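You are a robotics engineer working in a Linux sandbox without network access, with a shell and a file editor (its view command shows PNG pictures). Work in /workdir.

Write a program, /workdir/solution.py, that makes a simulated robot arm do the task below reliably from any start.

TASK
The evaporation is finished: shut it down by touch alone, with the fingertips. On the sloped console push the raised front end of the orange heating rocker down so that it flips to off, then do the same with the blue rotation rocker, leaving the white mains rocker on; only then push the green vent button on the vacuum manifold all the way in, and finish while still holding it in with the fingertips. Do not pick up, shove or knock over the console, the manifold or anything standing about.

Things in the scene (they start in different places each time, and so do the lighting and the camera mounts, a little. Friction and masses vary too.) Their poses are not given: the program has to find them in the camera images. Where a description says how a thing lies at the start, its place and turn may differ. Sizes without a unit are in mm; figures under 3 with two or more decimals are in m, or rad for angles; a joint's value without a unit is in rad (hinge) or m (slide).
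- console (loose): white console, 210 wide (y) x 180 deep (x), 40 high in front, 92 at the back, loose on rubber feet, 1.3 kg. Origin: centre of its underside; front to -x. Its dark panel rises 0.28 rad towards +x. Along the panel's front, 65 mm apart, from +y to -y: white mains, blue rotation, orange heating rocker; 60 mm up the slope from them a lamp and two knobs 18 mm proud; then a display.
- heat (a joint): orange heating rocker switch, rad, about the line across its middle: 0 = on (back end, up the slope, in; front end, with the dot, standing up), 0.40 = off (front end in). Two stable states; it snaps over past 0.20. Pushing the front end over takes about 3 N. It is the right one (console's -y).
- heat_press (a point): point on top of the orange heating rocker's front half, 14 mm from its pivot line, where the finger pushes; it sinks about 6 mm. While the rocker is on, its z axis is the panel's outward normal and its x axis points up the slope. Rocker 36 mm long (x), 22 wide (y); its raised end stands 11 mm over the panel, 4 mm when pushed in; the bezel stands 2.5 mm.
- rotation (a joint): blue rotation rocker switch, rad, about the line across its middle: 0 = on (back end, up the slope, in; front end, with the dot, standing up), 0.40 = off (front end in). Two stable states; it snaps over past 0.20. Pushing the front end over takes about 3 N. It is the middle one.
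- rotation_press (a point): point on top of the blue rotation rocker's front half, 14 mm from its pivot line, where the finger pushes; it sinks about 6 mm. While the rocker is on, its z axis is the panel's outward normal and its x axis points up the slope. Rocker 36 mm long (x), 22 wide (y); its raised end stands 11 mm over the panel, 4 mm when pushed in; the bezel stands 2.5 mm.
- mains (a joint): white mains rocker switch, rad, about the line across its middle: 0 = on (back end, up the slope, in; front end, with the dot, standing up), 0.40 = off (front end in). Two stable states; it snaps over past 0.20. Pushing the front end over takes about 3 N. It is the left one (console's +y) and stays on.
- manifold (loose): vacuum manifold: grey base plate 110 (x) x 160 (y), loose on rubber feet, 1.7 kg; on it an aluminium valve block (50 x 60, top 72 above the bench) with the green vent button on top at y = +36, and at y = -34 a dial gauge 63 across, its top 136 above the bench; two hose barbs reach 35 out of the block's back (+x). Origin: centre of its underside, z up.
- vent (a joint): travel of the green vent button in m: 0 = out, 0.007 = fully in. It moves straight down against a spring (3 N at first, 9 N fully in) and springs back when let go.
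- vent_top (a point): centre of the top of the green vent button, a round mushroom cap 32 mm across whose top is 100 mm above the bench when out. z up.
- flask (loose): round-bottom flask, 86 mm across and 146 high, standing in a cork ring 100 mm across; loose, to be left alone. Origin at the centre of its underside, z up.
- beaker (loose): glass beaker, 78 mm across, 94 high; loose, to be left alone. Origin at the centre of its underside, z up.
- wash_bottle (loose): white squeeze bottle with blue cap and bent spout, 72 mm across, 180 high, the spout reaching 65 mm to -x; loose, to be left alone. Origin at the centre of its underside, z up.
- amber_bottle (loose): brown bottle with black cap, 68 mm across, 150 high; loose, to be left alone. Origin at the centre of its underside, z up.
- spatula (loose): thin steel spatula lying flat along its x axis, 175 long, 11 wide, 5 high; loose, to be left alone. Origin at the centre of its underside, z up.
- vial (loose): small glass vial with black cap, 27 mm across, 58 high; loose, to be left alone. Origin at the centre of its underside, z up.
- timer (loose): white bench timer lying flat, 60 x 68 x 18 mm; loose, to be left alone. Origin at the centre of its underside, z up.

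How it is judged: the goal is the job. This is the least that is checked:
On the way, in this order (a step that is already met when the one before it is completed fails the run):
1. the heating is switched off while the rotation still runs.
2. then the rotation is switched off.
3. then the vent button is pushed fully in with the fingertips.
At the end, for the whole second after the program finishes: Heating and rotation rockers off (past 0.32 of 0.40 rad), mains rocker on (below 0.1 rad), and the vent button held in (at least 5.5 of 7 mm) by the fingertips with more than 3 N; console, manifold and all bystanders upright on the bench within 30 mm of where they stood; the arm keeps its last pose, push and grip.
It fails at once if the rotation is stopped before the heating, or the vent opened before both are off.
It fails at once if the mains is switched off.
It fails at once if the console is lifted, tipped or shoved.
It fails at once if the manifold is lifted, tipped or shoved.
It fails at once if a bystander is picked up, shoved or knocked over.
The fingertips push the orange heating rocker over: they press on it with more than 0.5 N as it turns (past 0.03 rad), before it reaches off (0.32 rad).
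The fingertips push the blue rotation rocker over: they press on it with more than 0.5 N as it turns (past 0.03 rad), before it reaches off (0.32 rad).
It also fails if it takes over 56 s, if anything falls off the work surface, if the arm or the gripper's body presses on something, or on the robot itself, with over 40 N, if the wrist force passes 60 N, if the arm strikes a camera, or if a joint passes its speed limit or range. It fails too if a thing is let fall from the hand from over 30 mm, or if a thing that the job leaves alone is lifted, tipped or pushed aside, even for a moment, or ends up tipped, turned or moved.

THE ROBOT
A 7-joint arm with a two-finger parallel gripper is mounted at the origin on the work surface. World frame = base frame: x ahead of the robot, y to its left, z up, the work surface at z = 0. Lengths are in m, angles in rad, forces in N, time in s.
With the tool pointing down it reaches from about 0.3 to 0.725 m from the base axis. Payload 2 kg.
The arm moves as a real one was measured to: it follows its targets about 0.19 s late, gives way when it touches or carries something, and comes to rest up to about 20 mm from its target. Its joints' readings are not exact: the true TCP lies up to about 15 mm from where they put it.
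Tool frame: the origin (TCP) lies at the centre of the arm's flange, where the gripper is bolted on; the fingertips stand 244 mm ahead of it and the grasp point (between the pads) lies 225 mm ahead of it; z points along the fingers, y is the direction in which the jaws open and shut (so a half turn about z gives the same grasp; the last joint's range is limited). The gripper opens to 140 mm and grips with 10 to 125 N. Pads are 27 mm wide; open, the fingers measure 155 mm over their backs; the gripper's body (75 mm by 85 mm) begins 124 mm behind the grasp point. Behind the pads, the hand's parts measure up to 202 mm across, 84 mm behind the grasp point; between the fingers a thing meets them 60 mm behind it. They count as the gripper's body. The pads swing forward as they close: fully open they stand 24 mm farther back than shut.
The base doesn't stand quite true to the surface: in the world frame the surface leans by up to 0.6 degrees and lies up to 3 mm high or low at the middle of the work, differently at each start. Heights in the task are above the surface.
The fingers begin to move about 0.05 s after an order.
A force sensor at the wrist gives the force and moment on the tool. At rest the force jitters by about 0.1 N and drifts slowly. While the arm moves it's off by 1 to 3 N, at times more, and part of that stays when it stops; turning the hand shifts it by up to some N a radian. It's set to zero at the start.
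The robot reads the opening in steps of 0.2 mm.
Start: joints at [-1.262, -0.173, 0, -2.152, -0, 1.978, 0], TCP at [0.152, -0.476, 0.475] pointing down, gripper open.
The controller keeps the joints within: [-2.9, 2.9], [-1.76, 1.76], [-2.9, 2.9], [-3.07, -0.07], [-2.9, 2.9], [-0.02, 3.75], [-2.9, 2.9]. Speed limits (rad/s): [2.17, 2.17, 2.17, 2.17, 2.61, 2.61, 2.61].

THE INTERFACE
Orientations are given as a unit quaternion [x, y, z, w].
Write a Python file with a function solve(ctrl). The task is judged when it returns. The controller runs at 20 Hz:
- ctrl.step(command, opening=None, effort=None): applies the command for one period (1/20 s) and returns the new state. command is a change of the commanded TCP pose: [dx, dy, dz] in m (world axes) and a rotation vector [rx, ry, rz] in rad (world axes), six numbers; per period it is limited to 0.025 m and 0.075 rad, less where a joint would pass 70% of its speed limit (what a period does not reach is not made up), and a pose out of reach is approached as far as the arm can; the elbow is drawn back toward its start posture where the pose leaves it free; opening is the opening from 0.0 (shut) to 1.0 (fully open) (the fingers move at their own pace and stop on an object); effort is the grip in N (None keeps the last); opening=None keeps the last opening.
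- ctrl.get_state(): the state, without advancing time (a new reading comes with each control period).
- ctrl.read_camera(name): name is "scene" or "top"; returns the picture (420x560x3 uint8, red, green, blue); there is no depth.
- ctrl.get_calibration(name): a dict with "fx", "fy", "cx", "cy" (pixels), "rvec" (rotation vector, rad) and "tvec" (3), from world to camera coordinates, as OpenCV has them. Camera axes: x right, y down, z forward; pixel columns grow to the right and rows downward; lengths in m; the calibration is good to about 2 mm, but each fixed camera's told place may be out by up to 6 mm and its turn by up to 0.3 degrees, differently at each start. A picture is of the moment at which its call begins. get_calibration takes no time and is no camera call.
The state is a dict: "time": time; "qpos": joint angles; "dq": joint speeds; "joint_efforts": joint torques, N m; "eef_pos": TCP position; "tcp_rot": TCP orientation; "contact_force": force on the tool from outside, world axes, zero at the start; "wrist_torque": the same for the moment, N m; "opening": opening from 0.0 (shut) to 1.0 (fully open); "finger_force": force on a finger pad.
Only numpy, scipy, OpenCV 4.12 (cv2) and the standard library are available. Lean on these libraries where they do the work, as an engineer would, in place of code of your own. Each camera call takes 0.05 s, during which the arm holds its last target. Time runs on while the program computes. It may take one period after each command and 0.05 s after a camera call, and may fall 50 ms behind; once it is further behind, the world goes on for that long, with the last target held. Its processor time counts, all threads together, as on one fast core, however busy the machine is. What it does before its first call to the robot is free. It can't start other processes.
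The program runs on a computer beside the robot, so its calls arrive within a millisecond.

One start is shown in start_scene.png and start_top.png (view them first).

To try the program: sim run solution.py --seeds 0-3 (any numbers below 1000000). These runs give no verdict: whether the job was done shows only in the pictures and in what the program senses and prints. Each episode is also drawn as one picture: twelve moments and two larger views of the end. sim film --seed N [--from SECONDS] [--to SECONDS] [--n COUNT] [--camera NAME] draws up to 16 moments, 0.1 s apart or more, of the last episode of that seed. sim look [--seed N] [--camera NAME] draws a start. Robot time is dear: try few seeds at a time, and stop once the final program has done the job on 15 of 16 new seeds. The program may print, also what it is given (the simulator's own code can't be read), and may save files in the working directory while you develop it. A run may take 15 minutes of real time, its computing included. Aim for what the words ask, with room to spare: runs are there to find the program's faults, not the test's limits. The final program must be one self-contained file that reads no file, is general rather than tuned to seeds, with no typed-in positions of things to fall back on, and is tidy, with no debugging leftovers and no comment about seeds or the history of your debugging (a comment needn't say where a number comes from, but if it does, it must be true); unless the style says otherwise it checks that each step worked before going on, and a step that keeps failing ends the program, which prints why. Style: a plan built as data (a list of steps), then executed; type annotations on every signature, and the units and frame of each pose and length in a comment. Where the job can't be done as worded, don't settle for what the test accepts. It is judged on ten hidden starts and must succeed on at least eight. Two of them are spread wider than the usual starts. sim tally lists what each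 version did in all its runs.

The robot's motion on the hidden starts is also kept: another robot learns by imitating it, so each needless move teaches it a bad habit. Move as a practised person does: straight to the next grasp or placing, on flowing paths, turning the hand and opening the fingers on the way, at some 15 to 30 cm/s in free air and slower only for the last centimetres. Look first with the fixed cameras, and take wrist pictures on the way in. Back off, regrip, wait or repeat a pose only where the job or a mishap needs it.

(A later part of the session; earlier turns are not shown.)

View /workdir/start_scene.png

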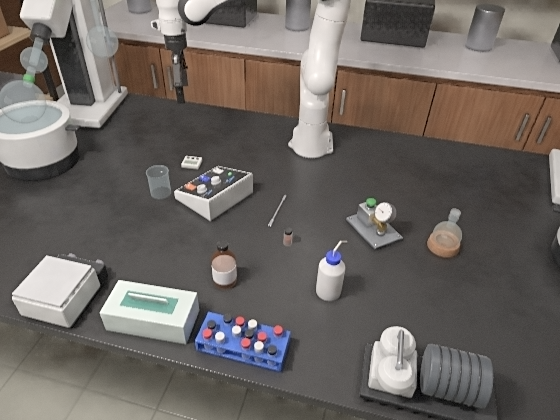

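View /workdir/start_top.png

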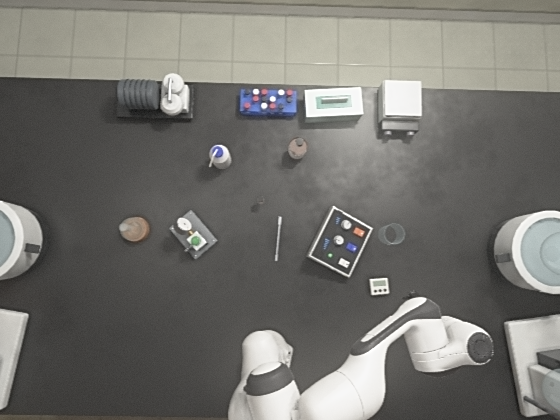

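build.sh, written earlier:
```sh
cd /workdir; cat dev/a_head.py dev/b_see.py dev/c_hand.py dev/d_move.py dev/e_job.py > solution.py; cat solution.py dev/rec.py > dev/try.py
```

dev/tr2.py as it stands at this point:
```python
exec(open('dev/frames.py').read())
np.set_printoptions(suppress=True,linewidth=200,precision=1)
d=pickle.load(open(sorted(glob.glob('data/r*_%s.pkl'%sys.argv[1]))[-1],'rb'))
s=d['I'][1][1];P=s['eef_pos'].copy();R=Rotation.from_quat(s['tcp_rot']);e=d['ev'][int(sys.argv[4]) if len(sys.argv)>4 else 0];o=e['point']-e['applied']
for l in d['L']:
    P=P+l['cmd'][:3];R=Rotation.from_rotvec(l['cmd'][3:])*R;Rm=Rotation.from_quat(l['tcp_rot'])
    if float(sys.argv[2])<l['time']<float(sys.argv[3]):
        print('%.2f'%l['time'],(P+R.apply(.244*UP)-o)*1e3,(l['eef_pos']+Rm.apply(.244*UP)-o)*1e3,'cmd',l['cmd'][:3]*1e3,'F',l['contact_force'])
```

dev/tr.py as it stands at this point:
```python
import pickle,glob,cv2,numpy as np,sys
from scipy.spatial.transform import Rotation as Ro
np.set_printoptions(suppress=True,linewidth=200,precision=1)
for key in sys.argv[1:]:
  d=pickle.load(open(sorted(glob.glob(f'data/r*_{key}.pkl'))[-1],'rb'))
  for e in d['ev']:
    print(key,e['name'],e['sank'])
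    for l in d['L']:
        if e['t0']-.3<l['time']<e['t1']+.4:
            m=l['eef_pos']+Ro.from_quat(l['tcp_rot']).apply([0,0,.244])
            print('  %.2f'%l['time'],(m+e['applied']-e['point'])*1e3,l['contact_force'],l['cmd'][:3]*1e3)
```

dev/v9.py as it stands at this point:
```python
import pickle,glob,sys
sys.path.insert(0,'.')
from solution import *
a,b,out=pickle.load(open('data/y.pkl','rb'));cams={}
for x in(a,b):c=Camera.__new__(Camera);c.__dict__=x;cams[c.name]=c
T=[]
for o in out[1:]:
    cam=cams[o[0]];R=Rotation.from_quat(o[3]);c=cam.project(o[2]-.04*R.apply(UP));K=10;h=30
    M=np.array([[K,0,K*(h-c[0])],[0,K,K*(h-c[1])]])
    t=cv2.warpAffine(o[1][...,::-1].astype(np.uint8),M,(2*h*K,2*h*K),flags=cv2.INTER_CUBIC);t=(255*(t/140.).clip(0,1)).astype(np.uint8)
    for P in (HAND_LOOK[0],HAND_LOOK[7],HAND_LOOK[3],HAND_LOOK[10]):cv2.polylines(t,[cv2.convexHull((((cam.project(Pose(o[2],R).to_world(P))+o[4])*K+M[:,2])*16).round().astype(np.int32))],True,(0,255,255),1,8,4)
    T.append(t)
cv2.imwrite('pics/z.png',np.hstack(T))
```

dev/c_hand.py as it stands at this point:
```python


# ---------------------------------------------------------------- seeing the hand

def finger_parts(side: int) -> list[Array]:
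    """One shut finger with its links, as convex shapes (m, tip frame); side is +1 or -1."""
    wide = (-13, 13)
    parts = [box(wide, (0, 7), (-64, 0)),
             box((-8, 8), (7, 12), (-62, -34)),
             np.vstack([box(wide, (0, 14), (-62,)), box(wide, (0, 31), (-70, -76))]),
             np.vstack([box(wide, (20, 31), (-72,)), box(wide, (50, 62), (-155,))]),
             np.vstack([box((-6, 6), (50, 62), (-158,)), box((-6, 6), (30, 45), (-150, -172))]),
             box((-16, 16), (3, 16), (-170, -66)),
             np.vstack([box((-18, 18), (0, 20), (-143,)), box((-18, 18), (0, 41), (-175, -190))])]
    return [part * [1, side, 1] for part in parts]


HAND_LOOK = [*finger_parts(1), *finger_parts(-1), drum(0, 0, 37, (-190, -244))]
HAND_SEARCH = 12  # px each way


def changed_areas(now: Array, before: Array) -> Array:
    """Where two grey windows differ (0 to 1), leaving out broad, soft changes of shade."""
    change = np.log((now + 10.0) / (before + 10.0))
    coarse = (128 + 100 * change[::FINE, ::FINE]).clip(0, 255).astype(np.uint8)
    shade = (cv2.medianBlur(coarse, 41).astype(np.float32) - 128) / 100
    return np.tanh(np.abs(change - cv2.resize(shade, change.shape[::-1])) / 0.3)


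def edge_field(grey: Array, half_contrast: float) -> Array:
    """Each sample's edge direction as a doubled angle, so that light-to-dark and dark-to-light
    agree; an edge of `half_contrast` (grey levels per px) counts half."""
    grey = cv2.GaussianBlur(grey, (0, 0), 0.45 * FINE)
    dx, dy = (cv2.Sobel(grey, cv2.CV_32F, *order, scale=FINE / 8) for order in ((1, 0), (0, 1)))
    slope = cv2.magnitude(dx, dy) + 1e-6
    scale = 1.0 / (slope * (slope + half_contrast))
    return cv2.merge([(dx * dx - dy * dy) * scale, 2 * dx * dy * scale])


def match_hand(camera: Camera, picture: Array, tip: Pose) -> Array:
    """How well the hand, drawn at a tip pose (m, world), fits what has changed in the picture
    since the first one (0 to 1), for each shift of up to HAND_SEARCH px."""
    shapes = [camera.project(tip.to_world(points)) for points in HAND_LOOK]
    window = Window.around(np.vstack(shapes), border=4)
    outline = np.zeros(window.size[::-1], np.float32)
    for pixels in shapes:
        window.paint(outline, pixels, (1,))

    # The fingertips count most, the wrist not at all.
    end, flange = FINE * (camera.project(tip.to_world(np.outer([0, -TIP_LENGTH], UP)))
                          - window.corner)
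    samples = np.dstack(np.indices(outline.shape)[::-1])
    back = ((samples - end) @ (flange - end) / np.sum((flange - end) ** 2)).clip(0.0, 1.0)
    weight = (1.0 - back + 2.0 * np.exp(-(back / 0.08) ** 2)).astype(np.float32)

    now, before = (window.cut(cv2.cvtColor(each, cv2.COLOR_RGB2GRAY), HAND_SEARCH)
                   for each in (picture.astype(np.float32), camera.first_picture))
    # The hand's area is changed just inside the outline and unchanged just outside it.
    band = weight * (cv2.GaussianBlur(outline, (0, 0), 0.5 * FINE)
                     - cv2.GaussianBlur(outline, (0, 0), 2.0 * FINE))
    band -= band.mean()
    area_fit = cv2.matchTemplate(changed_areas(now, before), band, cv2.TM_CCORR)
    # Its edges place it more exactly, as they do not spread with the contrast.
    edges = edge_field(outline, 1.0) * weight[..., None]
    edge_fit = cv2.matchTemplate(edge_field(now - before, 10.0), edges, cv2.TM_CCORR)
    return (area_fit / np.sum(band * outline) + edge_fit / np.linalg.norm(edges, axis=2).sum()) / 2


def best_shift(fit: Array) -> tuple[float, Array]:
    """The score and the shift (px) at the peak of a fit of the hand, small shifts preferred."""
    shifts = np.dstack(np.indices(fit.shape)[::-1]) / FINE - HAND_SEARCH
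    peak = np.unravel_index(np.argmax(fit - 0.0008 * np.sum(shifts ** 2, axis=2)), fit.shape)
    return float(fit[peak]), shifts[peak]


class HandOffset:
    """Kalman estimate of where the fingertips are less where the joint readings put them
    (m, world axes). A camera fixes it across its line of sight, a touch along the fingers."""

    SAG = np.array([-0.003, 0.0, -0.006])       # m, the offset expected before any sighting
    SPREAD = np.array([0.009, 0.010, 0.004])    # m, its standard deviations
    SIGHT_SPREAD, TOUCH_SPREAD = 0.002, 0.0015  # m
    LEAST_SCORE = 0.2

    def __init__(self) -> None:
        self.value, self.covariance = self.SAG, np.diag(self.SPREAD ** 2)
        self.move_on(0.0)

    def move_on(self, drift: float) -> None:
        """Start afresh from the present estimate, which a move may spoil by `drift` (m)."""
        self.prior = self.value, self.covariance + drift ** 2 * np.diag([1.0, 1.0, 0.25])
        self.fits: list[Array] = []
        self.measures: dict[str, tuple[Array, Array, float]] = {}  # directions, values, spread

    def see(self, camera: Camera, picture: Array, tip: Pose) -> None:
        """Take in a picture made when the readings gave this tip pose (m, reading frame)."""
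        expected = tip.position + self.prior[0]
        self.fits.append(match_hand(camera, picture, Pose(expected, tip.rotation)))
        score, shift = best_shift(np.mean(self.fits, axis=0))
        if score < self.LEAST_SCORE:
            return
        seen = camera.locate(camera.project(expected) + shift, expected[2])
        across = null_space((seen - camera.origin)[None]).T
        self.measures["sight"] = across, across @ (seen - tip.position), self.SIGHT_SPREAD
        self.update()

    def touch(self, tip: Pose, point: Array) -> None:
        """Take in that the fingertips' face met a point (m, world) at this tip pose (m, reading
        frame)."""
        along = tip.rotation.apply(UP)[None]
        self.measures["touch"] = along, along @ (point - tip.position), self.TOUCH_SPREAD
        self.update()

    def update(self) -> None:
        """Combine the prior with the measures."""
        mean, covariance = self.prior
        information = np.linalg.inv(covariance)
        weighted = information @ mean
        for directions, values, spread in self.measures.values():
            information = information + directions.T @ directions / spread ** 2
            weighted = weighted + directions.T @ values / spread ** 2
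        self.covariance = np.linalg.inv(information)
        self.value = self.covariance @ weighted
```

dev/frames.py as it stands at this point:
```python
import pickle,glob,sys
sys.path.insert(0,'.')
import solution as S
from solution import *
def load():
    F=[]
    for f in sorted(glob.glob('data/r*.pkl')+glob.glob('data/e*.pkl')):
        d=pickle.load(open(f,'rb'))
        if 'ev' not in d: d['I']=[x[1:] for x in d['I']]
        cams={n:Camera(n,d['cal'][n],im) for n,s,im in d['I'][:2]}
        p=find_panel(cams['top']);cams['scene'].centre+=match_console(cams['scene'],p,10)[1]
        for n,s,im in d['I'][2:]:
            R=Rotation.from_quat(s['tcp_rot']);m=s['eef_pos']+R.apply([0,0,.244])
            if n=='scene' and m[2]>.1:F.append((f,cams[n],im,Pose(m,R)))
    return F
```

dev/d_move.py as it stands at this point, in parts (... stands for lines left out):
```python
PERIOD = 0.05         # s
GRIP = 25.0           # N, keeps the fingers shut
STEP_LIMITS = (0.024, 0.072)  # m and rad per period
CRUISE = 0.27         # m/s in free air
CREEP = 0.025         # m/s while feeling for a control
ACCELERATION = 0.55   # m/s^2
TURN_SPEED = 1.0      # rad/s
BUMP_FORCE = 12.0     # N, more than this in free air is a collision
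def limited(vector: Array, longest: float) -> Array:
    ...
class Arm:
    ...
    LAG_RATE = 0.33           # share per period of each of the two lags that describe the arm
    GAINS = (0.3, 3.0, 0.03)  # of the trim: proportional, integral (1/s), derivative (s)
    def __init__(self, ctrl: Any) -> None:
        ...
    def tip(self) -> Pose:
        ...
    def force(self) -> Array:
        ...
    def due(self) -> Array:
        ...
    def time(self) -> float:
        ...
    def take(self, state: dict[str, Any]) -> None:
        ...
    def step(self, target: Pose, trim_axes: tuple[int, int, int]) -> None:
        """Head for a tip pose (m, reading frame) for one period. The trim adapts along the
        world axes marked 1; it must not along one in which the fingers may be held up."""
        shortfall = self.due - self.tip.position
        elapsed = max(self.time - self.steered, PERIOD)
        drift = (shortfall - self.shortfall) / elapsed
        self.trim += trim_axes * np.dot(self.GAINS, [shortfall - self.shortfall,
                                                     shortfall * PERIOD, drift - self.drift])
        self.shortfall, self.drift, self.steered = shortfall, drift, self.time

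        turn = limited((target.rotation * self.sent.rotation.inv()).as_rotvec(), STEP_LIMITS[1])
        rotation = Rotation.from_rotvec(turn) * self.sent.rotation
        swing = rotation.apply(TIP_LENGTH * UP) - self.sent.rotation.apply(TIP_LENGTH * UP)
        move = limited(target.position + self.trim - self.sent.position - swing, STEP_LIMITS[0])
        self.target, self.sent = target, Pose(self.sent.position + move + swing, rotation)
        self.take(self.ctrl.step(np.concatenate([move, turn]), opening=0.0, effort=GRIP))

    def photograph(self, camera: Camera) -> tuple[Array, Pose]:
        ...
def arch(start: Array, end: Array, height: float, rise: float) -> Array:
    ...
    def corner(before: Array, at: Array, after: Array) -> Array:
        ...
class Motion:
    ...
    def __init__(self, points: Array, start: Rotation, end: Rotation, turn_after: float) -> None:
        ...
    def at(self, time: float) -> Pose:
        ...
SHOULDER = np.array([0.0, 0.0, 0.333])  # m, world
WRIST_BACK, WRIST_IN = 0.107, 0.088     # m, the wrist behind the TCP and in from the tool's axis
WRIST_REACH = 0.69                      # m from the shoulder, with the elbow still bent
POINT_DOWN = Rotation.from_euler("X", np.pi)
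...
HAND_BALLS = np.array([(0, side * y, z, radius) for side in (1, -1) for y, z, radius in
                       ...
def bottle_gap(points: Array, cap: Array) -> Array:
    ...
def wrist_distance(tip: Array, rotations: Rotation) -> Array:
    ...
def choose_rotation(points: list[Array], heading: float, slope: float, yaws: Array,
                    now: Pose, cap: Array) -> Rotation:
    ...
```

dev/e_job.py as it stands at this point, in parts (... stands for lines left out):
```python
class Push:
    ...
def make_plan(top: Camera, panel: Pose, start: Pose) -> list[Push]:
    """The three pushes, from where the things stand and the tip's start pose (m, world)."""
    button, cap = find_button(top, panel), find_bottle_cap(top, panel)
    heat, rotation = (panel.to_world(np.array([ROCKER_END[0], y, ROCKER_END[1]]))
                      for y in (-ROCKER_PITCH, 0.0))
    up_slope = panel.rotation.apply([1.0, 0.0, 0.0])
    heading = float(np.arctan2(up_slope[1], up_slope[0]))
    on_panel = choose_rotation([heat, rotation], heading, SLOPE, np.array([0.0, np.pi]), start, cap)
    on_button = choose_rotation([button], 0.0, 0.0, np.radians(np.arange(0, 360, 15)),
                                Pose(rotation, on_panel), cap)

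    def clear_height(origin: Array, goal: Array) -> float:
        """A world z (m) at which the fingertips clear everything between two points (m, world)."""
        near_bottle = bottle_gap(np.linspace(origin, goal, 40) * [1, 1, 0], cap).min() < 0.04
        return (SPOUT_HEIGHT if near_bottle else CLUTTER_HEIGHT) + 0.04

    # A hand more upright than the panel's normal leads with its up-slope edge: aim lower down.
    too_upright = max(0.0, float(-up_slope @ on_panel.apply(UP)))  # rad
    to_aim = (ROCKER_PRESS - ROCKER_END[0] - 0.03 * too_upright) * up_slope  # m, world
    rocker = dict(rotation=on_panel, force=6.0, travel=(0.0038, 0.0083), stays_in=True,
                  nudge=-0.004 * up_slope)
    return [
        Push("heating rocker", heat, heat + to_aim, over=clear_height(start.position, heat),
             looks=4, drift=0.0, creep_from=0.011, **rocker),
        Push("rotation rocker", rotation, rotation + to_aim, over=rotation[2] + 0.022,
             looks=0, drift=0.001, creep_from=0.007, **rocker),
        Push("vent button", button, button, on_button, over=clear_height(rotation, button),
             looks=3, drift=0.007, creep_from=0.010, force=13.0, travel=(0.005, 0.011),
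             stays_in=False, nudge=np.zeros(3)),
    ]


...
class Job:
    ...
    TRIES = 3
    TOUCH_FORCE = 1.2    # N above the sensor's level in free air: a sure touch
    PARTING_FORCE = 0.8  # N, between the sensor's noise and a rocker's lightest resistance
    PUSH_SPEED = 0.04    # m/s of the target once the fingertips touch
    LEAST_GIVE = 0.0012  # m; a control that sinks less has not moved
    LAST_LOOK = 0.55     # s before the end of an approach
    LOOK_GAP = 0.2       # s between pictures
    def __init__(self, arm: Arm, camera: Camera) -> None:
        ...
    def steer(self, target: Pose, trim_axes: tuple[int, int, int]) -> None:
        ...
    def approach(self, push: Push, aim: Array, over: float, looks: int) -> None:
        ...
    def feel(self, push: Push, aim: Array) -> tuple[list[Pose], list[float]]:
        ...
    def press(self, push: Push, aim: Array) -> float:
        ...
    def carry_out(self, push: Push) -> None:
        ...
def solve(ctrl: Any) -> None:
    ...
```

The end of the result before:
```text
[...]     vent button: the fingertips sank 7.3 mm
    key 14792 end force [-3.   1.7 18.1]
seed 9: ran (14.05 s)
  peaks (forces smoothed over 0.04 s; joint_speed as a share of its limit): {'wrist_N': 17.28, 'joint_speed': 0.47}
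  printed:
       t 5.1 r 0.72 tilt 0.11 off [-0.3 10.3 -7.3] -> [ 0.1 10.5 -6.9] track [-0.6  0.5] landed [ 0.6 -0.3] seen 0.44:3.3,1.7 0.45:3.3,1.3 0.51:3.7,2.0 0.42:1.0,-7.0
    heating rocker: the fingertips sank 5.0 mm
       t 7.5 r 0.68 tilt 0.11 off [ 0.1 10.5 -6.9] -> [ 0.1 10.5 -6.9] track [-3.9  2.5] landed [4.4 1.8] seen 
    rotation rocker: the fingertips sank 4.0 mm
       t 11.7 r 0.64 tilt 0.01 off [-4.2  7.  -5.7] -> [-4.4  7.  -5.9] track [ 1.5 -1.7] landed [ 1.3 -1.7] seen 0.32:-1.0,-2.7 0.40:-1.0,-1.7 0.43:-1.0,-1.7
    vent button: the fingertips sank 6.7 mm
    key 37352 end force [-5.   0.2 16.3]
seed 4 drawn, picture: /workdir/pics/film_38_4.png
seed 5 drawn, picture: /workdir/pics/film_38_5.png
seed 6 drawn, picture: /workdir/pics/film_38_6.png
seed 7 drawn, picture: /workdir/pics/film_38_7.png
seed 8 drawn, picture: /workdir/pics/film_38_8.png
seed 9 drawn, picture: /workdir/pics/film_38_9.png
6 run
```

```bash
cd /workdir; cat > dev/v10.py <<'E'
exec(open('dev/frames.py').read())
rows=[]
for key in sys.argv[1:]:
    d=pickle.load(open(sorted(glob.glob(f'data/r*_{key}.pkl'))[-1],'rb'));cams={n:Camera(n,d['cal'][n],im) for n,s,im in d['I'][:2]}
    p=find_panel(cams['top']);m=match_console(cams['scene'],p,10);print(m);cams['scene'].centre+=m[1];cam=cams['scene'];T=[];U=[]
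    for n,s,im in [x for x in d['I'][2:] if x[0]=='scene'][:7]:
        R=Rotation.from_quat(s['tcp_rot']);m=s['eef_pos']+R.apply([0,0,.244])+HandOffset.SAG
        sc,sh=best_shift(match_hand(cam,im,Pose(m,R)))
        c=cam.project(m-R.apply([0,0,.08]));k=4;h=34
        M=np.array([[k,0,k*(h-c[0])],[0,k,k*(h-c[1])]]);W=lambda x:cv2.warpAffine(x[...,::-1].copy(),M,(2*h*k,2*h*k),flags=cv2.INTER_CUBIC)
        t=W(im);mk=np.zeros(t.shape[:2],np.uint8)
        for P in HAND_LOOK:cv2.fillConvexPoly(mk,cv2.convexHull((((cam.project(Pose(m,R).to_world(P))+sh)*k+M[:,2])*16).round().astype(np.int32)),1,8,4)
        t[mk>cv2.erode(mk,None)]=(0,255,255);cv2.putText(t,'%.2f %.1f'%(sc,s['time']),(5,265),0,.5,(0,255,0));T.append(t)
        U.append(W((128+200*np.log((im+10.)/(cam.first_picture+10))).clip(0,255).astype(np.uint8)))
    rows+=[np.hstack(T),np.hstack(U)]
cv2.imwrite('pics/z.png',np.vstack(rows))
E
python3 dev/v10.py 81418 37352; python3 dev/tr2.py 37352 4.4 7.8 1
```

View /workdir/pics/z.png

View /workdir/pics/film_38_7.png

```text
(0.8656991124153137, array([ 2.66666667, -2.        ]))
(0.8100823163986206, array([ 1.33333333, -0.66666667]))
4.45 [56.1 40.6  1.5] [52.4 38.1  6.5] cmd [ 0.1 -0.  -1.3] F [-0.1  0.4 -0.2]
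4.50 [56.1 40.6  0.3] [52.5 38.2  5.2] cmd [ 0.1 -0.  -1.3] F [-0.4  0.3 -0.1]
4.55 [56.2 40.6 -1. ] [52.6 38.2  3.9] cmd [ 0.1 -0.  -1.3] F [0.1 0.3 0.3]
4.60 [56.3 40.6 -2.2] [52.7 38.3  2.6] cmd [ 0.1 -0.  -1.3] F [-0.1  0.2 -0. ]
4.65 [56.3 40.5 -3.5] [52.8 38.3  1.3] cmd [ 0.  -0.  -1.3] F [ 0.1  0.1 -0. ]
4.70 [56.3 40.5 -4.7] [52.9 38.3  0.1] cmd [ 0.  -0.  -1.3] F [-0.3 -0.3  2.1]
4.75 [56.4 40.5 -6. ] [52.9 38.3 -0.3] cmd [ 0.  -0.  -1.3] F [-0.2 -0.1  1.8]
4.80 [56.4 40.5 -8. ] [52.9 38.3 -0.6] cmd [ 0.  0. -2.] F [-0.4 -0.1  1.9]
4.85 [ 56.4  40.5 -10. ] [52.8 38.3 -1. ] cmd [ 0.  0. -2.] F [-0.5  0.1  1.9]
4.90 [ 56.4  40.5 -12. ] [52.8 38.3 -1.5] cmd [ 0.  0. -2.] F [-0.3  0.3  2.3]
4.95 [ 56.4  40.5 -14. ] [52.8 38.3 -2.5] cmd [ 0.  0. -2.] F [-0.7  0.1  2.4]
5.00 [ 56.4  40.5 -16. ] [52.7 38.4 -3.7] cmd [ 0.  0. -2.] F [-0.9  0.1  4.2]
5.05 [ 56.4  40.5 -18. ] [52.6 38.6 -4.6] cmd [ 0.  0. -2.] F [-1.1  0.   6.2]
5.10 [ 56.4  40.5 -20. ] [52.6 38.6 -4.9] cmd [ 0.  0. -2.] F [-2.3  0.3  8.4]
5.15 [ 56.4  40.5 -18.1] [52.6 38.6 -5. ] cmd [0.  0.  1.9] F [-2.5  0.1  9.3]
5.20 [ 56.4  40.5 -14.7] [52.5 38.6 -5. ] cmd [0.  0.  3.3] F [-2.6  0.1 10.5]
5.25 [ 56.4  40.5 -10.1] [52.6 38.6 -5. ] cmd [0.  0.  4.7] F [-2.3  0.1 10.1]
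5.30 [56.4 40.5 -4. ] [52.6 38.6 -4.9] cmd [0.  0.  6.1] F [-2.4  0.2  8. ]
5.35 [56.4 40.5  3.1] [52.7 38.6 -4.7] cmd [0.  0.  7.1] F [-2.3  0.3  5.7]
5.40 [56.4 40.5  9.2] [52.7 38.5 -4.4] cmd [0.  0.  6.1] F [-1.6  0.2  2.7]
5.45 [56.4 40.5 14. ] [52.9 38.5 -4.1] cmd [-0.  -0.   4.7] F [-0.3  0.2 -0.3]
5.50 [55.8 40.1 17.7] [53.4 38.4 -3.4] cmd [-0.6 -0.4  3.7] F [-0.7  0.1 -1.2]
5.55 [54.3 39.  21. ] [54.6 38.3 -2. ] cmd [-1.5 -1.1  3.3] F [ 0.2  0.2 -0.9]
5.60 [50.5 37.1 23.9] [56.1 38.   0.2] cmd [-3.8 -1.9  2.9] F [ 0.   0.5 -0.7]
5.65 [45.3 34.4 26.2] [57.5 37.5  3.1] cmd [-5.2 -2.7  2.2] F [ 0.3  0.3 -0.7]
5.70 [39.2 31.  27.8] [58.4 36.5  6.4] cmd [-6.1 -3.3  1.6] F [ 0.2  0.3 -1.3]
5.75 [31.8 27.2 28.6] [59.1 34.7 10.1] cmd [-7.4 -3.8  0.8] F [ 1.   0.3 -0.2]
5.80 [22.9 22.9 28.6] [58.2 32.3 13.6] cmd [-8.9 -4.2  0. ] F [ 1.1  0.3 -0.3]
5.85 [15.  19.  28.2] [55.2 29.4 16.6] cmd [-7.9 -4.  -0.4] F [ 0.9  1.2 -0.5]
5.90 [ 8.7 15.5 27.7] [49.7 26.3 18.8] cmd [-6.3 -3.5 -0.6] F [ 1.2  1.  -0.4]
5.95 [ 4.1 12.5 26.9] [42.8 22.8 20.4] cmd [-4.6 -3.  -0.7] F [0.4 1.1 0.3]
6.00 [ 0.4 10.3 25.9] [35.7 18.7 21.4] cmd [-3.7 -2.3 -1. ] F [0.5 0.6 0.3]
6.05 [-2.9  8.9 24.6] [28.7 14.4 21.9] cmd [-3.3 -1.4 -1.3] F [ 0.6  0.6 -0.3]
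6.10 [-5.3  8.  23.1] [22.  10.2 22. ] cmd [-2.4 -0.9 -1.6] F [ 0.1  0.1 -0.2]
6.15 [-6.9  7.5 21.2] [16.   6.6 21.7] cmd [-1.6 -0.5 -1.8] F [-0.4 -0.5 -0.4]
6.20 [-7.9  7.3 19.2] [10.7  3.9 20.8] cmd [-0.9 -0.2 -2. ] F [-0.3 -0.1 -0.9]
6.25 [-8.   7.2 17.1] [ 6.2  2.1 19.6] cmd [-0.2 -0.  -2.1] F [-0.3 -0.4 -0.3]
6.30 [-7.6  7.3 15.2] [ 2.7  1.2 17.9] cmd [ 0.4  0.  -1.9] F [-0.7 -0.7 -0.2]
6.35 [-6.8  7.3 13.5] [-0.   1.1 16. ] cmd [ 0.8  0.  -1.6] F [-0.8 -0.4 -0.4]
6.40 [-6.   7.1 12.3] [-1.8  1.7 13.9] cmd [ 0.8 -0.2 -1.3] F [-0.6  0.1 -0.5]
6.45 [-5.2  6.6 11.5] [-3.   2.3 11.7] cmd [ 0.8 -0.4 -0.7] F [-0.2  0.5 -0.6]
6.50 [-4.4  6.3 10.3] [-3.7  2.7  9.7] cmd [ 0.8 -0.3 -1.3] F [ 0.8  0.5 -0.5]
6.55 [-3.6  6.1  9. ] [-4.3  3.   8.1] cmd [ 0.8 -0.2 -1.3] F [ 0.1  0.6 -0.6]
6.60 [-2.7  5.8  7.8] [-4.7  3.2  7.1] cmd [ 1.  -0.3 -1.3] F [-0.3  0.3 -0.8]
6.65 [-1.9  5.4  6.5] [-4.8  3.3  6.5] cmd [ 0.8 -0.4 -1.3] F [-0.2  0.7 -0.5]
6.70 [-1.1  5.   5.3] [-4.8  3.4  6.2] cmd [ 0.7 -0.4 -1.3] F [ 0.2  0.2 -0.5]
6.75 [-0.4  4.6  4. ] [-4.7  3.4  6.1] cmd [ 0.7 -0.4 -1.3] F [ 0.   0.2 -0.8]
6.80 [0.2 4.1 2.8] [-4.5  3.4  6. ] cmd [ 0.7 -0.5 -1.3] F [-0.   0.2 -0.3]
6.85 [0.9 3.6 1.5] [-4.3  3.4  5.9] cmd [ 0.7 -0.5 -1.3] F [-0.   0.2 -0.2]
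6.90 [1.5 3.2 0.3] [-4.2  3.3  5.4] cmd [ 0.6 -0.5 -1.3] F [ 0.   0.2 -0. ]
6.95 [ 2.1  2.8 -1. ] [-4.   3.2  4.6] cmd [ 0.6 -0.4 -1.3] F [-0.1 -0.  -0.1]
7.00 [ 2.7  2.4 -2.2] [-3.9  2.9  3.5] cmd [ 0.6 -0.4 -1.3] F [-0.6  0.1 -0.1]
7.05 [ 3.3  2.1 -3.5] [-3.9  2.6  2.2] cmd [ 0.6 -0.3 -1.3] F [-0.1  0.2 -0.2]
7.10 [ 3.9  1.8 -4.7] [-3.9  2.4  0.8] cmd [ 0.6 -0.3 -1.3] F [-0.1  0.2  2.5]
7.15 [ 4.5  1.4 -6. ] [-3.8  2.4 -0. ] cmd [ 0.6 -0.4 -1.3] F [-0.2  0.1  1.5]
7.20 [ 4.5  1.4 -8. ] [-3.9  2.4 -0.7] cmd [ 0.  0. -2.] F [-0.   0.2  1.4]
7.25 [  4.5   1.4 -10. ] [-3.9  2.4 -1.4] cmd [ 0.  0. -2.] F [-0.5  0.4  1. ]
7.30 [  4.5   1.4 -12. ] [-3.9  2.5 -2.4] cmd [ 0.  0. -2.] F [-0.8  0.7  3.6]
7.35 [  4.5   1.4 -14. ] [-4.   2.5 -2.8] cmd [ 0.  0. -2.] F [-1.   0.8  3.6]
7.40 [  4.5   1.4 -16. ] [-3.9  2.5 -3.1] cmd [ 0.  0. -2.] F [-1.   0.5  5.9]
7.45 [  4.5   1.4 -18. ] [-3.9  2.5 -3.2] cmd [ 0.  0. -2.] F [-1.7  0.8  6.5]
7.50 [  4.5   1.4 -16. ] [-4.   2.6 -3.2] cmd [0. 0. 2.] F [-1.5  0.6  7. ]
7.55 [  4.5   1.4 -12.7] [-4.   2.6 -3.3] cmd [0.  0.  3.3] F [-1.6  0.8  7.5]
7.60 [ 4.5  1.4 -8. ] [-4.   2.6 -3.3] cmd [0.  0.  4.7] F [-1.5  0.6  7.5]
7.65 [ 4.5  1.4 -2. ] [-3.9  2.5 -3.2] cmd [0.  0.  6.1] F [-1.9  0.7  6.7]
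7.70 [4.5 1.4 5.5] [-3.8  2.5 -3.1] cmd [0.  0.  7.4] F [-2.3  1.   4.9]
7.75 [ 4.5  1.4 14.3] [-3.5  2.4 -2.8] cmd [-0.   0.   8.8] F [-1.   0.6  1. ]
```

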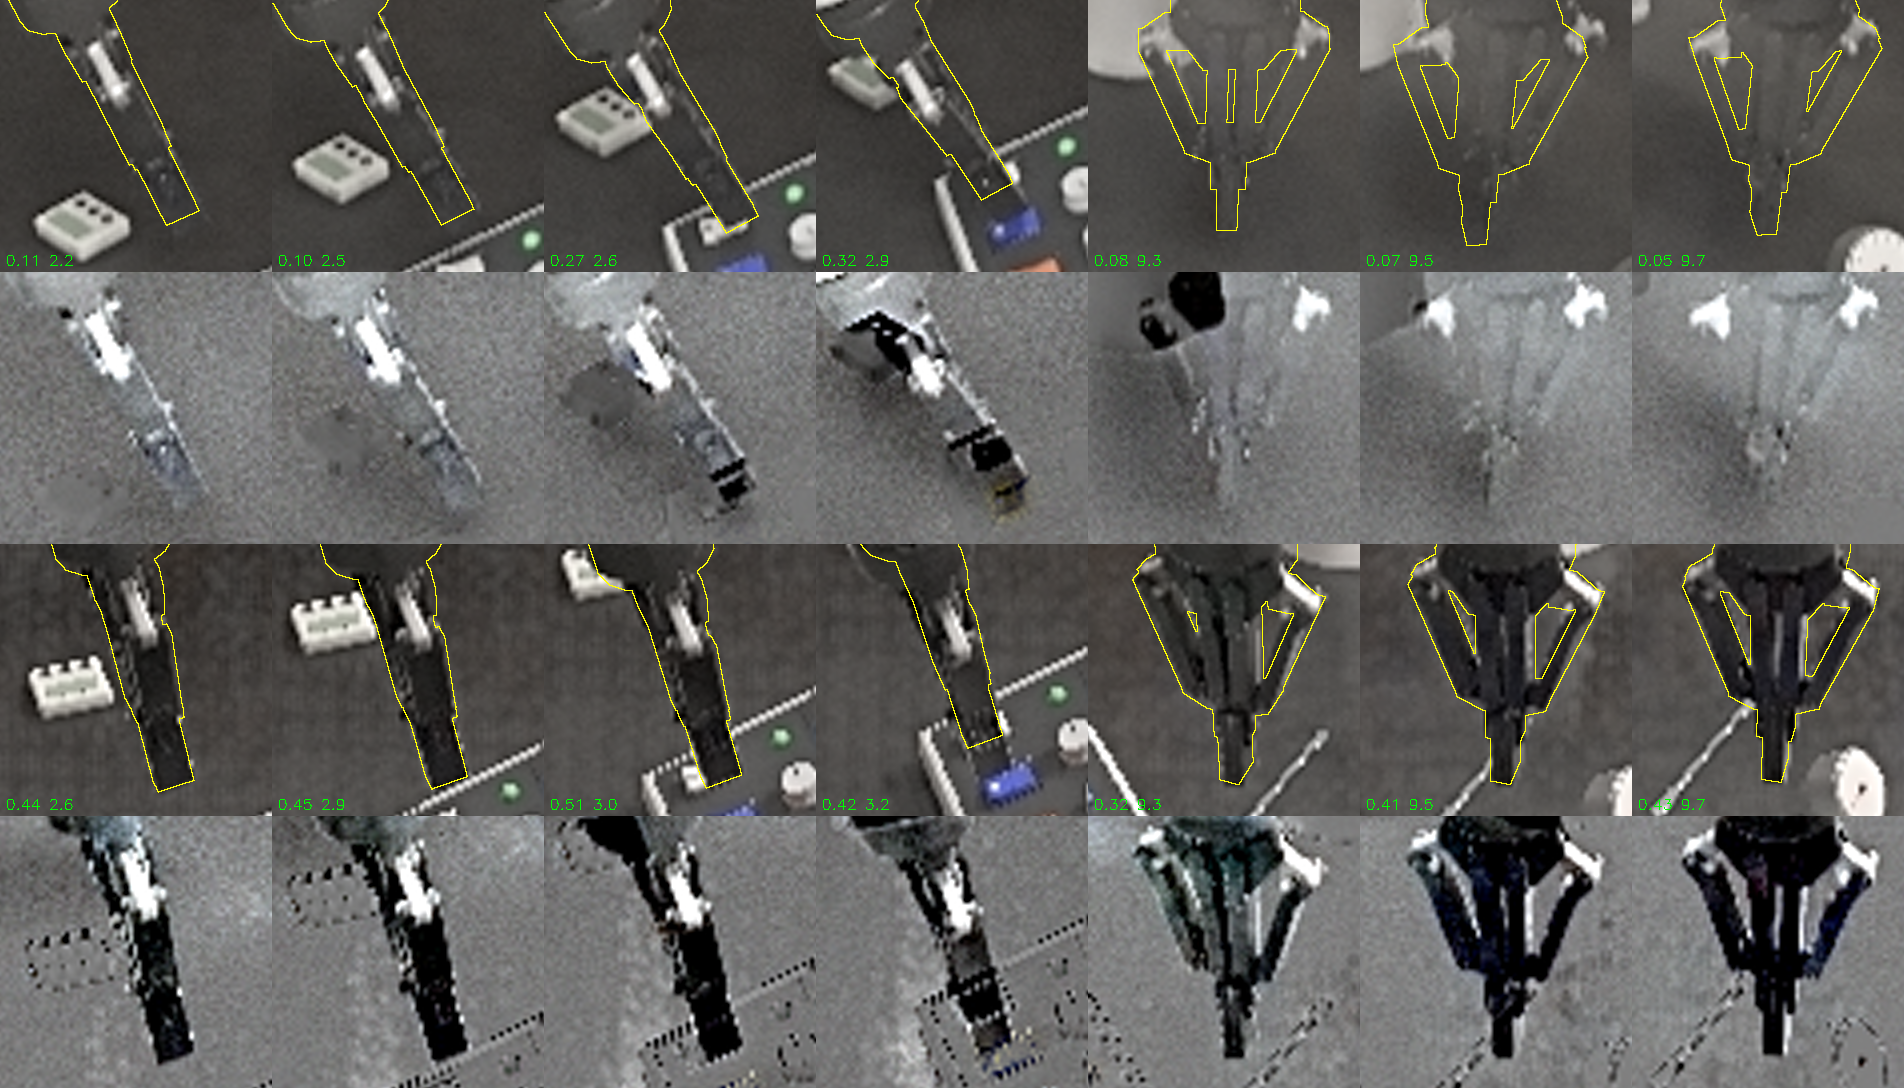

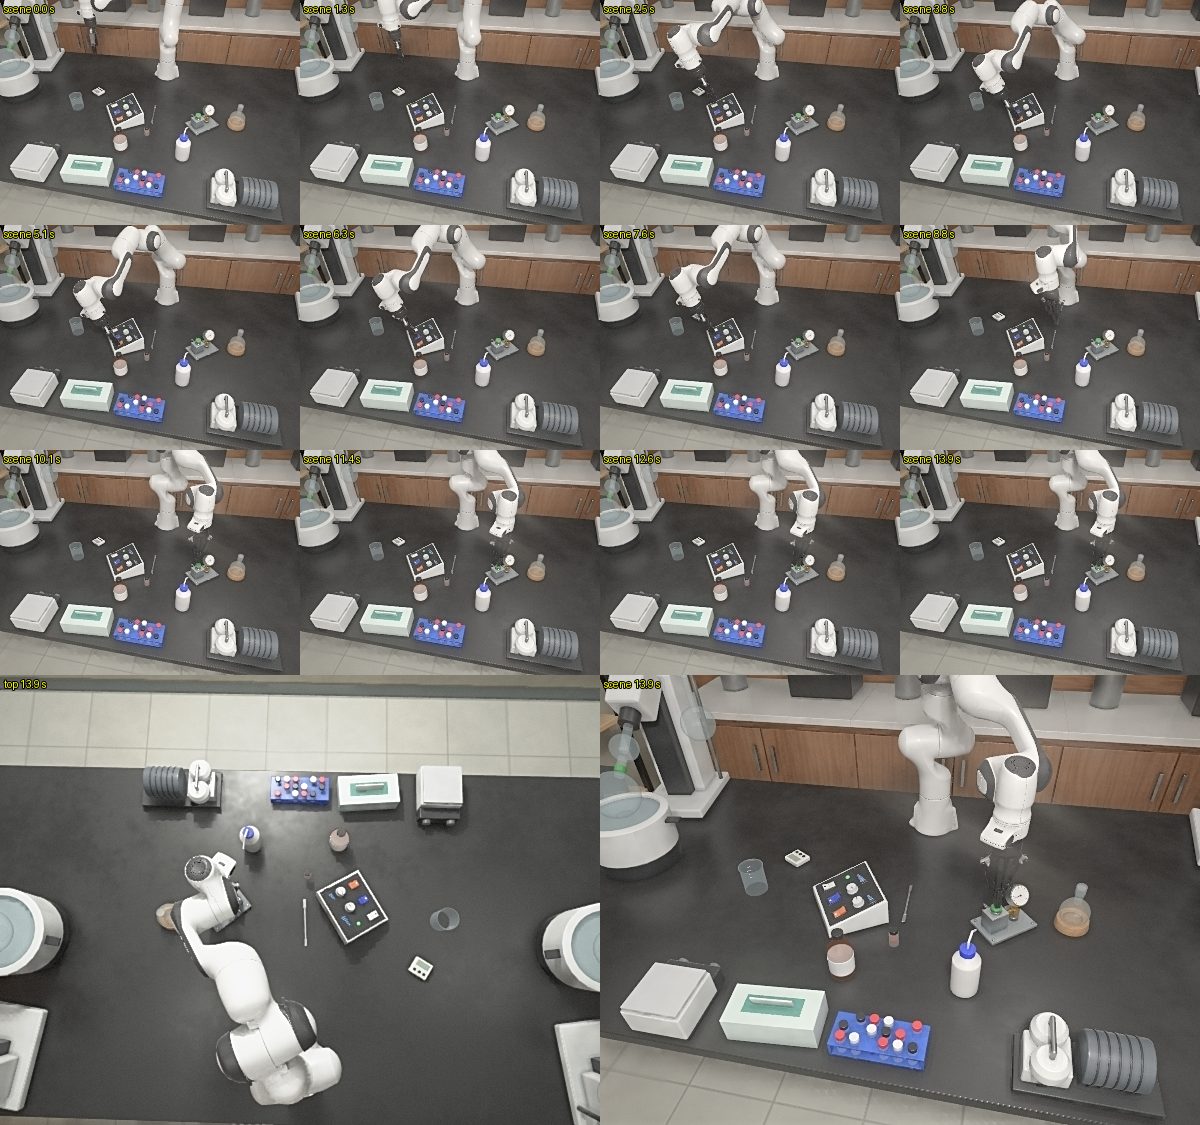

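```bash
cd /workdir; python3 - <<'E'
s=open('dev/c_hand.py').read()
s=s.replace("             np.vstack([box((-6, 6), (50, 62), (-158,)), box((-6, 6), (30, 45), (-150, -172))]),\n","")
s=s.replace('''HAND_LOOK = [*finger_parts(1), *finger_parts(-1), drum(0, 0, 37, (-190, -244))]
''','''KNUCKLE = np.vstack([box((-5, 5), (35, 43), (-170,)), box((-5, 5), (58,), (-162, -154)),
                     box((-5, 5), (41, 48), (-146,))])  # m, tip frame
# The shut hand: convex shapes (m, tip frame), and whether each is of bright metal.
HAND_LOOK = [*[(part, False) for part in finger_parts(1) + finger_parts(-1)],
             (drum(0, 0, 37, (-190, -244)), False), (KNUCKLE, True), (KNUCKLE * [1, -1, 1], True)]
''')
s=s.replace('''def changed_areas(now: Array, before: Array) -> Array:
    """Where two grey windows differ (0 to 1), leaving out broad, soft changes of shade."""''','''def brightening(now: Array, before: Array) -> Array:
    """The log ratio of two grey windows, leaving out broad, soft changes of shade."""''')
s=s.replace("    return np.tanh(np.abs(change - cv2.resize(shade, change.shape[::-1])) / 0.3)","    return change - cv2.resize(shade, change.shape[::-1])")
s=s.replace('''def edge_field(''','''def area_fit(evidence: Array, area: Array, weight: Array | float) -> Array:
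    """For each shift, how far the evidence (0 to 1) is high just inside a drawn area and low
    just outside it (0 to 1)."""
    band = weight * (cv2.GaussianBlur(area, (0, 0), 0.5 * FINE)
                     - cv2.GaussianBlur(area, (0, 0), 2.0 * FINE))
    band -= band.mean()
    return cv2.matchTemplate(evidence, band, cv2.TM_CCORR) / max(float(np.sum(band * area)), 50.0)


def edge_field(''')
s=s.replace('''    shapes = [camera.project(tip.to_world(points)) for points in HAND_LOOK]
    window = Window.around(np.vstack(shapes), border=4)
    outline = np.zeros(window.size[::-1], np.float32)
    for pixels in shapes:
        window.paint(outline, pixels, (1,))
''','''    parts = sorted(((tip.to_world(points), bright) for points, bright in HAND_LOOK),
                   key=lambda part: -np.linalg.norm(part[0].mean(axis=0) - camera.origin))
    window = Window.around(camera.project(np.vstack([points for points, _ in parts])), border=4)
    drawing = np.zeros((*window.size[::-1], 2), np.float32)
    for points, bright in parts:
        window.paint(drawing, camera.project(points), (1, int(bright)))
    outline, knuckles = cv2.split(drawing)
''')
a=s.index("    # The hand's area is changed just");b=s.index("def best_shift")
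s=s[:a]+'''    change = brightening(now, before)
    by_area = area_fit(np.tanh(np.abs(change) / 0.3), outline, weight)
    # Edges place it more exactly, as they do not spread with the contrast.
    edges = edge_field(outline, 1.0) * weight[..., None]
    by_edges = (cv2.matchTemplate(edge_field(now - before, 10.0), edges, cv2.TM_CCORR)
                / np.linalg.norm(edges, axis=2).sum())
    # The knuckles show even in a light that makes the fingers as grey as the bench.
    by_knuckles = area_fit(np.tanh(change.clip(0.0) / 0.6), knuckles, 1.0)
    DBG[:]=[by_area,by_edges,by_knuckles]
    return 0.4 * by_area + 0.4 * by_edges + 0.2 * by_knuckles
DBG=[]

'''+s[b:]
open('dev/c_hand.py','w').write(s)
E
sh dev/build.sh; sed -i 's/for P in HAND_LOOK/for P,_ in HAND_LOOK/' dev/v10.py
cat > dev/kn.py <<'E'
exec(open('dev/frames.py').read())
for f in sorted(glob.glob('data/r*.pkl'))+sorted(glob.glob('data/old/r16[67]*'))+glob.glob('data/old/r157*'):
    d=pickle.load(open(f,'rb'));cams={n:Camera(n,d['cal'][n],im) for n,s,im in d['I'][:2]}
    p=find_panel(cams['top']);cams['scene'].centre+=match_console(cams['scene'],p,10)[1];t0=0;G=[]
    for n,s,im in d['I'][2:-2]:
        if n!='scene':continue
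        if s['time']-t0>1:G.append([])
        t0=s['time'];R=Rotation.from_quat(s['tcp_rot']);m=s['eef_pos']+R.apply([0,0,.244])
        F=match_hand(cams[n],im,Pose(m+HandOffset.SAG,R));G[-1].append([F,(S.DBG[0]+S.DBG[1])/2,S.DBG[2]])
    for g in G:
        print(f[-9:-4],' | '.join('%.2f:%4.1f,%4.1f'%(a,*b) for a,b in map(best_shift,np.mean(g,0))),'   each',' '.join('%.1f,%.1f'%tuple(best_shift(x[0])[1]) for x in g))
E
python3 dev/kn.py
```

```text
11281 0.48: 4.0,-0.3 | 0.55: 4.0,-0.3 | 0.24: 3.0,-1.7    each 4.0,-0.3 4.3,-0.3 4.0,-0.7 4.3,-0.3
11281 0.52: 4.0, 0.0 | 0.60: 4.0, 0.0 | 0.30: 2.3,-1.7    each 4.0,0.0 4.0,-0.3 3.7,-0.3
81418 0.25: 2.3, 1.3 | 0.17: 2.3, 1.3 | 0.60: 2.7, 2.0    each 0.3,-2.3 0.3,-2.3 2.7,1.3 2.7,1.7
81418 0.13: 1.3,-1.3 | 0.06: 1.3,-1.3 | 0.39: 1.3,-1.3    each 1.3,-1.7 1.3,-1.3 1.3,-1.0
51829 0.35: 1.3,-0.3 | 0.42: 1.7, 0.0 | 0.14: 6.3, 2.3    each 1.0,-0.7 1.7,-0.3 1.7,-0.3 1.3,-0.3
51829 0.44: 2.0, 0.3 | 0.53: 2.0, 0.7 | 0.15: 1.3,-0.7    each 1.7,-0.3 2.0,0.3 2.0,0.7
72508 0.50: 3.3,-0.7 | 0.52: 3.3,-0.3 | 0.51: 1.7,-4.0    each 3.3,-0.7 3.3,-0.7 3.3,-0.3 3.7,-0.7
72508 0.42: 2.3,-3.0 | 0.47: 2.3,-2.7 | 0.24: 1.7,-3.7    each 2.3,-3.0 2.3,-3.0 2.3,-3.0
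14792 0.47: 0.7,-2.0 | 0.48: 0.7,-2.0 | 0.44: 0.0,-2.0    each 0.7,-2.0 0.7,-1.7 0.7,-2.0 0.3,-2.3
14792 0.53: 1.3,-1.0 | 0.61: 1.3,-1.0 | 0.30: 0.3,-2.7    each 1.3,-1.0 1.7,-1.0 1.3,-1.0
37352 0.48: 3.3, 1.7 | 0.43: 3.3, 1.7 | 0.70: 3.3, 1.0    each 3.3,1.7 3.3,1.3 3.7,2.0 3.3,1.7
37352 0.38: 2.3,-0.3 | 0.39: 2.3,-0.3 | 0.33: 2.7,-0.3    each 2.3,-0.3 2.3,-0.3 2.3,-0.3
54382 0.50: 2.7, 0.7 | 0.48: 2.7, 0.7 | 0.64: 3.3, 1.7    each 2.3,0.7 3.0,0.3 3.0,0.7 2.7,0.3
11281 0.40: 3.7,-0.7 | 0.45: 4.0,-0.3 | 0.25: 3.0,-1.7    each 4.0,-0.3 2.0,-5.3 3.7,-0.7 2.3,-3.7
74074 0.55: 6.0, 0.3 | 0.52: 6.0, 0.3 | 0.72: 5.3,-1.0    each 5.7,0.3 6.0,0.3 6.3,0.3 6.0,0.0
74074 0.45: 5.3,-2.3 | 0.54: 5.3,-2.0 | 0.21:-2.7, 4.0    each 5.7,-2.0 5.3,-2.3 5.3,-2.3
54382 0.52: 3.0, 0.7 | 0.49: 3.0, 0.7 | 0.66: 3.3, 1.3    each 2.7,1.0 3.0,0.7 3.0,0.7 2.7,0.7
54382 0.48: 2.7, 2.7 | 0.45: 2.7, 2.7 | 0.63: 3.0, 2.3    each 3.0,2.7 2.7,2.7 2.7,2.7
11281 0.42: 4.0,-0.7 | 0.49: 4.0,-0.3 | 0.18: 3.0,-1.7    each 4.0,-0.3 4.0,-0.7 4.0,-0.3
11281 0.37: 3.7,-0.7 | 0.44: 3.7,-0.7 | 0.06: 2.0,-1.7    each 3.7,-0.7
11281 0.39: 0.0,-8.7 | 0.49: 0.0,-8.7 | 0.09: 2.3,-1.7    each 0.0,-8.7
11281 0.39: 0.0,-8.3 | 0.48: 0.0,-8.3 | 0.09: 2.3,-2.0    each 0.0,-8.3
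49368 0.34: 1.0,-1.7 | 0.28: 1.3,-1.3 | 0.65: 0.3,-1.3    each 1.0,-1.3 1.0,-1.7 1.3,-2.0
49368 0.38: 1.3,-1.3 | 0.35: 1.3,-1.3 | 0.51: 0.7,-1.0    each 1.3,-1.3
49368 0.33: 0.7,-2.3 | 0.35: 0.7,-2.3 | 0.27: 1.0,-2.7    each 1.0,-2.3 0.7,-2.7
54382 0.47: 2.7, 0.3 | 0.45: 2.7, 0.3 | 0.61: 3.3, 1.3    each 2.7,0.3 3.0,0.7 2.7,0.7
54382 0.53: 2.7, 0.7 | 0.50: 2.7, 0.7 | 0.68: 3.0, 1.7    each 2.7,0.7
54382 0.45: 2.7, 2.3 | 0.42: 2.3, 2.3 | 0.63: 3.0, 2.7    each 3.0,3.0 2.3,2.0
74074 0.56: 6.0, 0.0 | 0.53: 6.0, 0.3 | 0.74: 5.3,-1.0    each 6.0,0.3 6.0,0.0 6.3,0.3
74074 0.50: 6.3, 0.3 | 0.48: 6.3, 0.7 | 0.68: 5.7,-1.0    each 6.0,0.0 6.3,0.3 6.3,0.3
74074 0.48: 6.3, 0.3 | 0.46: 6.3, 0.3 | 0.70: 5.0,-1.7    each 6.0,0.0 6.3,0.0 6.3,0.3
```

```bash
cd /workdir; python3 - <<'E'
s=open('dev/c_hand.py').read()
s=s.replace("    DBG[:]=[by_area,by_edges,by_knuckles]\n","").replace("DBG=[]\n","\n").replace("0.4 * by_area + 0.4 * by_edges + 0.2 * by_knuckles","(3 * by_area + 3 * by_edges + 2 * by_knuckles) / 8")
s=s.replace("    SIGHT_SPREAD, TOUCH_SPREAD = 0.002, 0.0015  # m\n    LEAST_SCORE = 0.2\n","    SIGHT_SPREAD, TOUCH_SPREAD = 0.0014, 0.0015  # m, of a perfect sighting and of a touch\n    LEAST_SCORE = 0.1\n")
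s=s.replace('''across, across @ (seen - tip.position), self.SIGHT_SPREAD''','''(across, across @ (seen - tip.position),
                                  self.SIGHT_SPREAD / np.sqrt(score))''')
open('dev/c_hand.py','w').write(s)
s=open('dev/d_move.py').read()
s=s.replace('''        self.trim += trim_axes * np.dot(self.GAINS, [shortfall - self.shortfall,
                                                     shortfall * PERIOD, drift - self.drift])
''','''        # Sideways, the shortfall of a quick move passes by itself and is not summed up.
        ahead = np.linalg.norm((self.target.position - self.due)[:2])  # m
        calm = np.append([1.0 / (1.0 + (ahead / 0.012) ** 2)] * 2, 1.0)
        self.trim += trim_axes * np.dot(self.GAINS, [shortfall - self.shortfall,
                                                     calm * shortfall * PERIOD, drift - self.drift])
''')
open('dev/d_move.py','w').write(s)
s=open('dev/e_job.py').read()
s=s.replace("ROCKER_END[0] - 0.03 * too_upright) * up_slope","ROCKER_END[0] - min(0.05 * too_upright, 0.009)) * up_slope").replace("travel=(0.0038, 0.0083)","travel=(0.0043, 0.0083)")
open('dev/e_job.py','w').write(s)
E
mv data/r*.pkl data/old/; sh dev/build.sh; sim run dev/try.py --seeds 9-11; sim run dev/try.py --seeds 5-5;
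```

```text
seed 9: ran (14.15 s, 0.1 s of it while the program computed)
  peaks (forces smoothed over 0.04 s; joint_speed as a share of its limit): {'wrist_N': 18.49, 'joint_speed': 0.47}
  printed:
       t 5.2 r 0.73 tilt 0.11 off [-0.5 11.2 -7.3] -> [ 0.  11.4 -6.8] track [-1.1  0.6] landed [ 1. -0.] seen 0.50:3.3,1.3 0.52:3.7,1.7 0.54:3.7,1.7 0.53:3.7,1.7
    heating rocker: the fingertips sank 5.8 mm
       t 7.5 r 0.68 tilt 0.11 off [ 0.  11.4 -6.8] -> [-0.3 11.3 -7.1] track [-0.4  2. ] landed [ 2.  -0.6] seen 
    rotation rocker: the fingertips sank 5.9 mm
       t 11.8 r 0.64 tilt 0.01 off [-4.3  7.1 -5.9] -> [-4.1  7.1 -5.8] track [ 0.8 -1.4] landed [ 0.9 -1.4] seen 0.34:-1.7,-1.7 0.38:-1.3,-1.7 0.41:-1.3,-1.7
    vent button: the fingertips sank 6.7 mm
    key 37352 end force [-5.6  0.2 17.6]
seed 10: ran (15.53 s, 0.13 s of it while the program computed)
  peaks (forces smoothed over 0.04 s; joint_speed as a share of its limit): {'wrist_N': 19.52, 'joint_speed': 0.48}
  printed:
       t 5.9 r 0.66 tilt 0.31 off [-8.9 10.3 -4.5] -> [-12.   10.5  -7.1] track [0.1 0.1] landed [3.  0.3] seen 0.46:4.0,-1.0 0.44:4.0,-1.0 0.43:4.0,-1.3 0.44:4.0,-1.7
    heating rocker: the fingertips sank 7.4 mm
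       t 8.3 r 0.62 tilt 0.31 off [-12.   10.5  -7.1] -> [-12.1  10.6  -7.2] track [-1.3  0.4] landed [ 1.4 -0.1] seen 
    rotation rocker: the fingertips sank 7.5 mm
       t 13.1 r 0.58 tilt 0.01 off [-6.8 10.2 -8.9] -> [-6.8 10.2 -8.8] track [0.9 0.1] landed [1.  0.2] seen 0.33:-0.7,1.3 0.36:-0.3,2.0 0.34:-1.0,1.3
    vent button: the fingertips sank 7.5 mm
    key 12090 end force [-5.   0.3 19.2]
seed 11: ran (15.37 s, 0.12 s of it while the program computed)
  peaks (forces smoothed over 0.04 s; joint_speed as a share of its limit): {'wrist_N': 30.52, 'joint_speed': 0.38}
  printed:
       t 5.5 r 0.43 tilt 0.32 off [-20.2  -3.   -1.2] -> [-20.5  -3.1  -1.8] track [1.5 0. ] landed [1.  0.4] seen 0.38:-0.3,-4.3 0.35:-0.3,-4.7 0.32:-0.3,-5.3 0.33:0.0,-5.7
    heating rocker: the fingertips sank 6.6 mm
       t 7.6 r 0.49 tilt 0.32 off [-20.5  -3.1  -1.8] -> [-20.3  -3.1  -1.2] track [-0.9 -0.6] landed [-0.3 -0.8] seen 
    rotation rocker: the fingertips sank 5.9 mm
       t 13.0 r 0.61 tilt 0.02 off [-15.9   4.6  -3.7] -> [-18.7   3.3  -6.1] track [1.5 1.2] landed [-1.3 -0.2] seen 0.56:2.3,2.0 0.58:2.3,2.0 0.56:1.7,2.3
    vent button: the fingertips sank 7.0 mm
    key 74160 end force [-4.5  2.7 16.5]
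seed 9 drawn, picture: /workdir/pics/film_41_9.png
seed 10 drawn, picture: /workdir/pics/film_41_10.png
seed 11 drawn, picture: /workdir/pics/film_41_11.png
3 run
seed 5: ran (14.8 s, 0.05 s of it while the program computed)
  peaks (forces smoothed over 0.04 s; joint_speed as a share of its limit): {'wrist_N': 18.47, 'joint_speed': 0.49}
  printed:
       t 4.8 r 0.69 tilt 0.20 off [-7.7  8.2 -5.7] -> [-7.4  8.3 -5.4] track [-1.4  0.5] landed [1.3 0. ] seen 0.52:3.3,-0.7 0.53:3.7,-0.3 0.48:3.7,-0.3 0.54:3.3,-0.7
    heating rocker: the fingertips sank 6.4 mm
       t 7.4 r 0.68 tilt 0.20 off [-7.4  8.3 -5.4] -> [-7.1  8.5 -5.1] track [-2.5  1.9] landed [ 2.8 -0.9] seen 
    rotation rocker: the fingertips sank 5.6 mm
       t 12.4 r 0.55 tilt 0.01 off [-13.9   5.8  -3. ] -> [-18.6   6.2  -7.4] track [ 0.2 -0.1] landed [-4.6  0.3] seen 0.44:-0.3,-2.3 0.40:-0.7,-2.3 0.43:-1.0,-2.3
    vent button: the fingertips sank 6.6 mm
    key 72508 end force [-5.9 -3.2 17.5]
seed 5 drawn, picture: /workdir/pics/film_42_5.png
1 run
```

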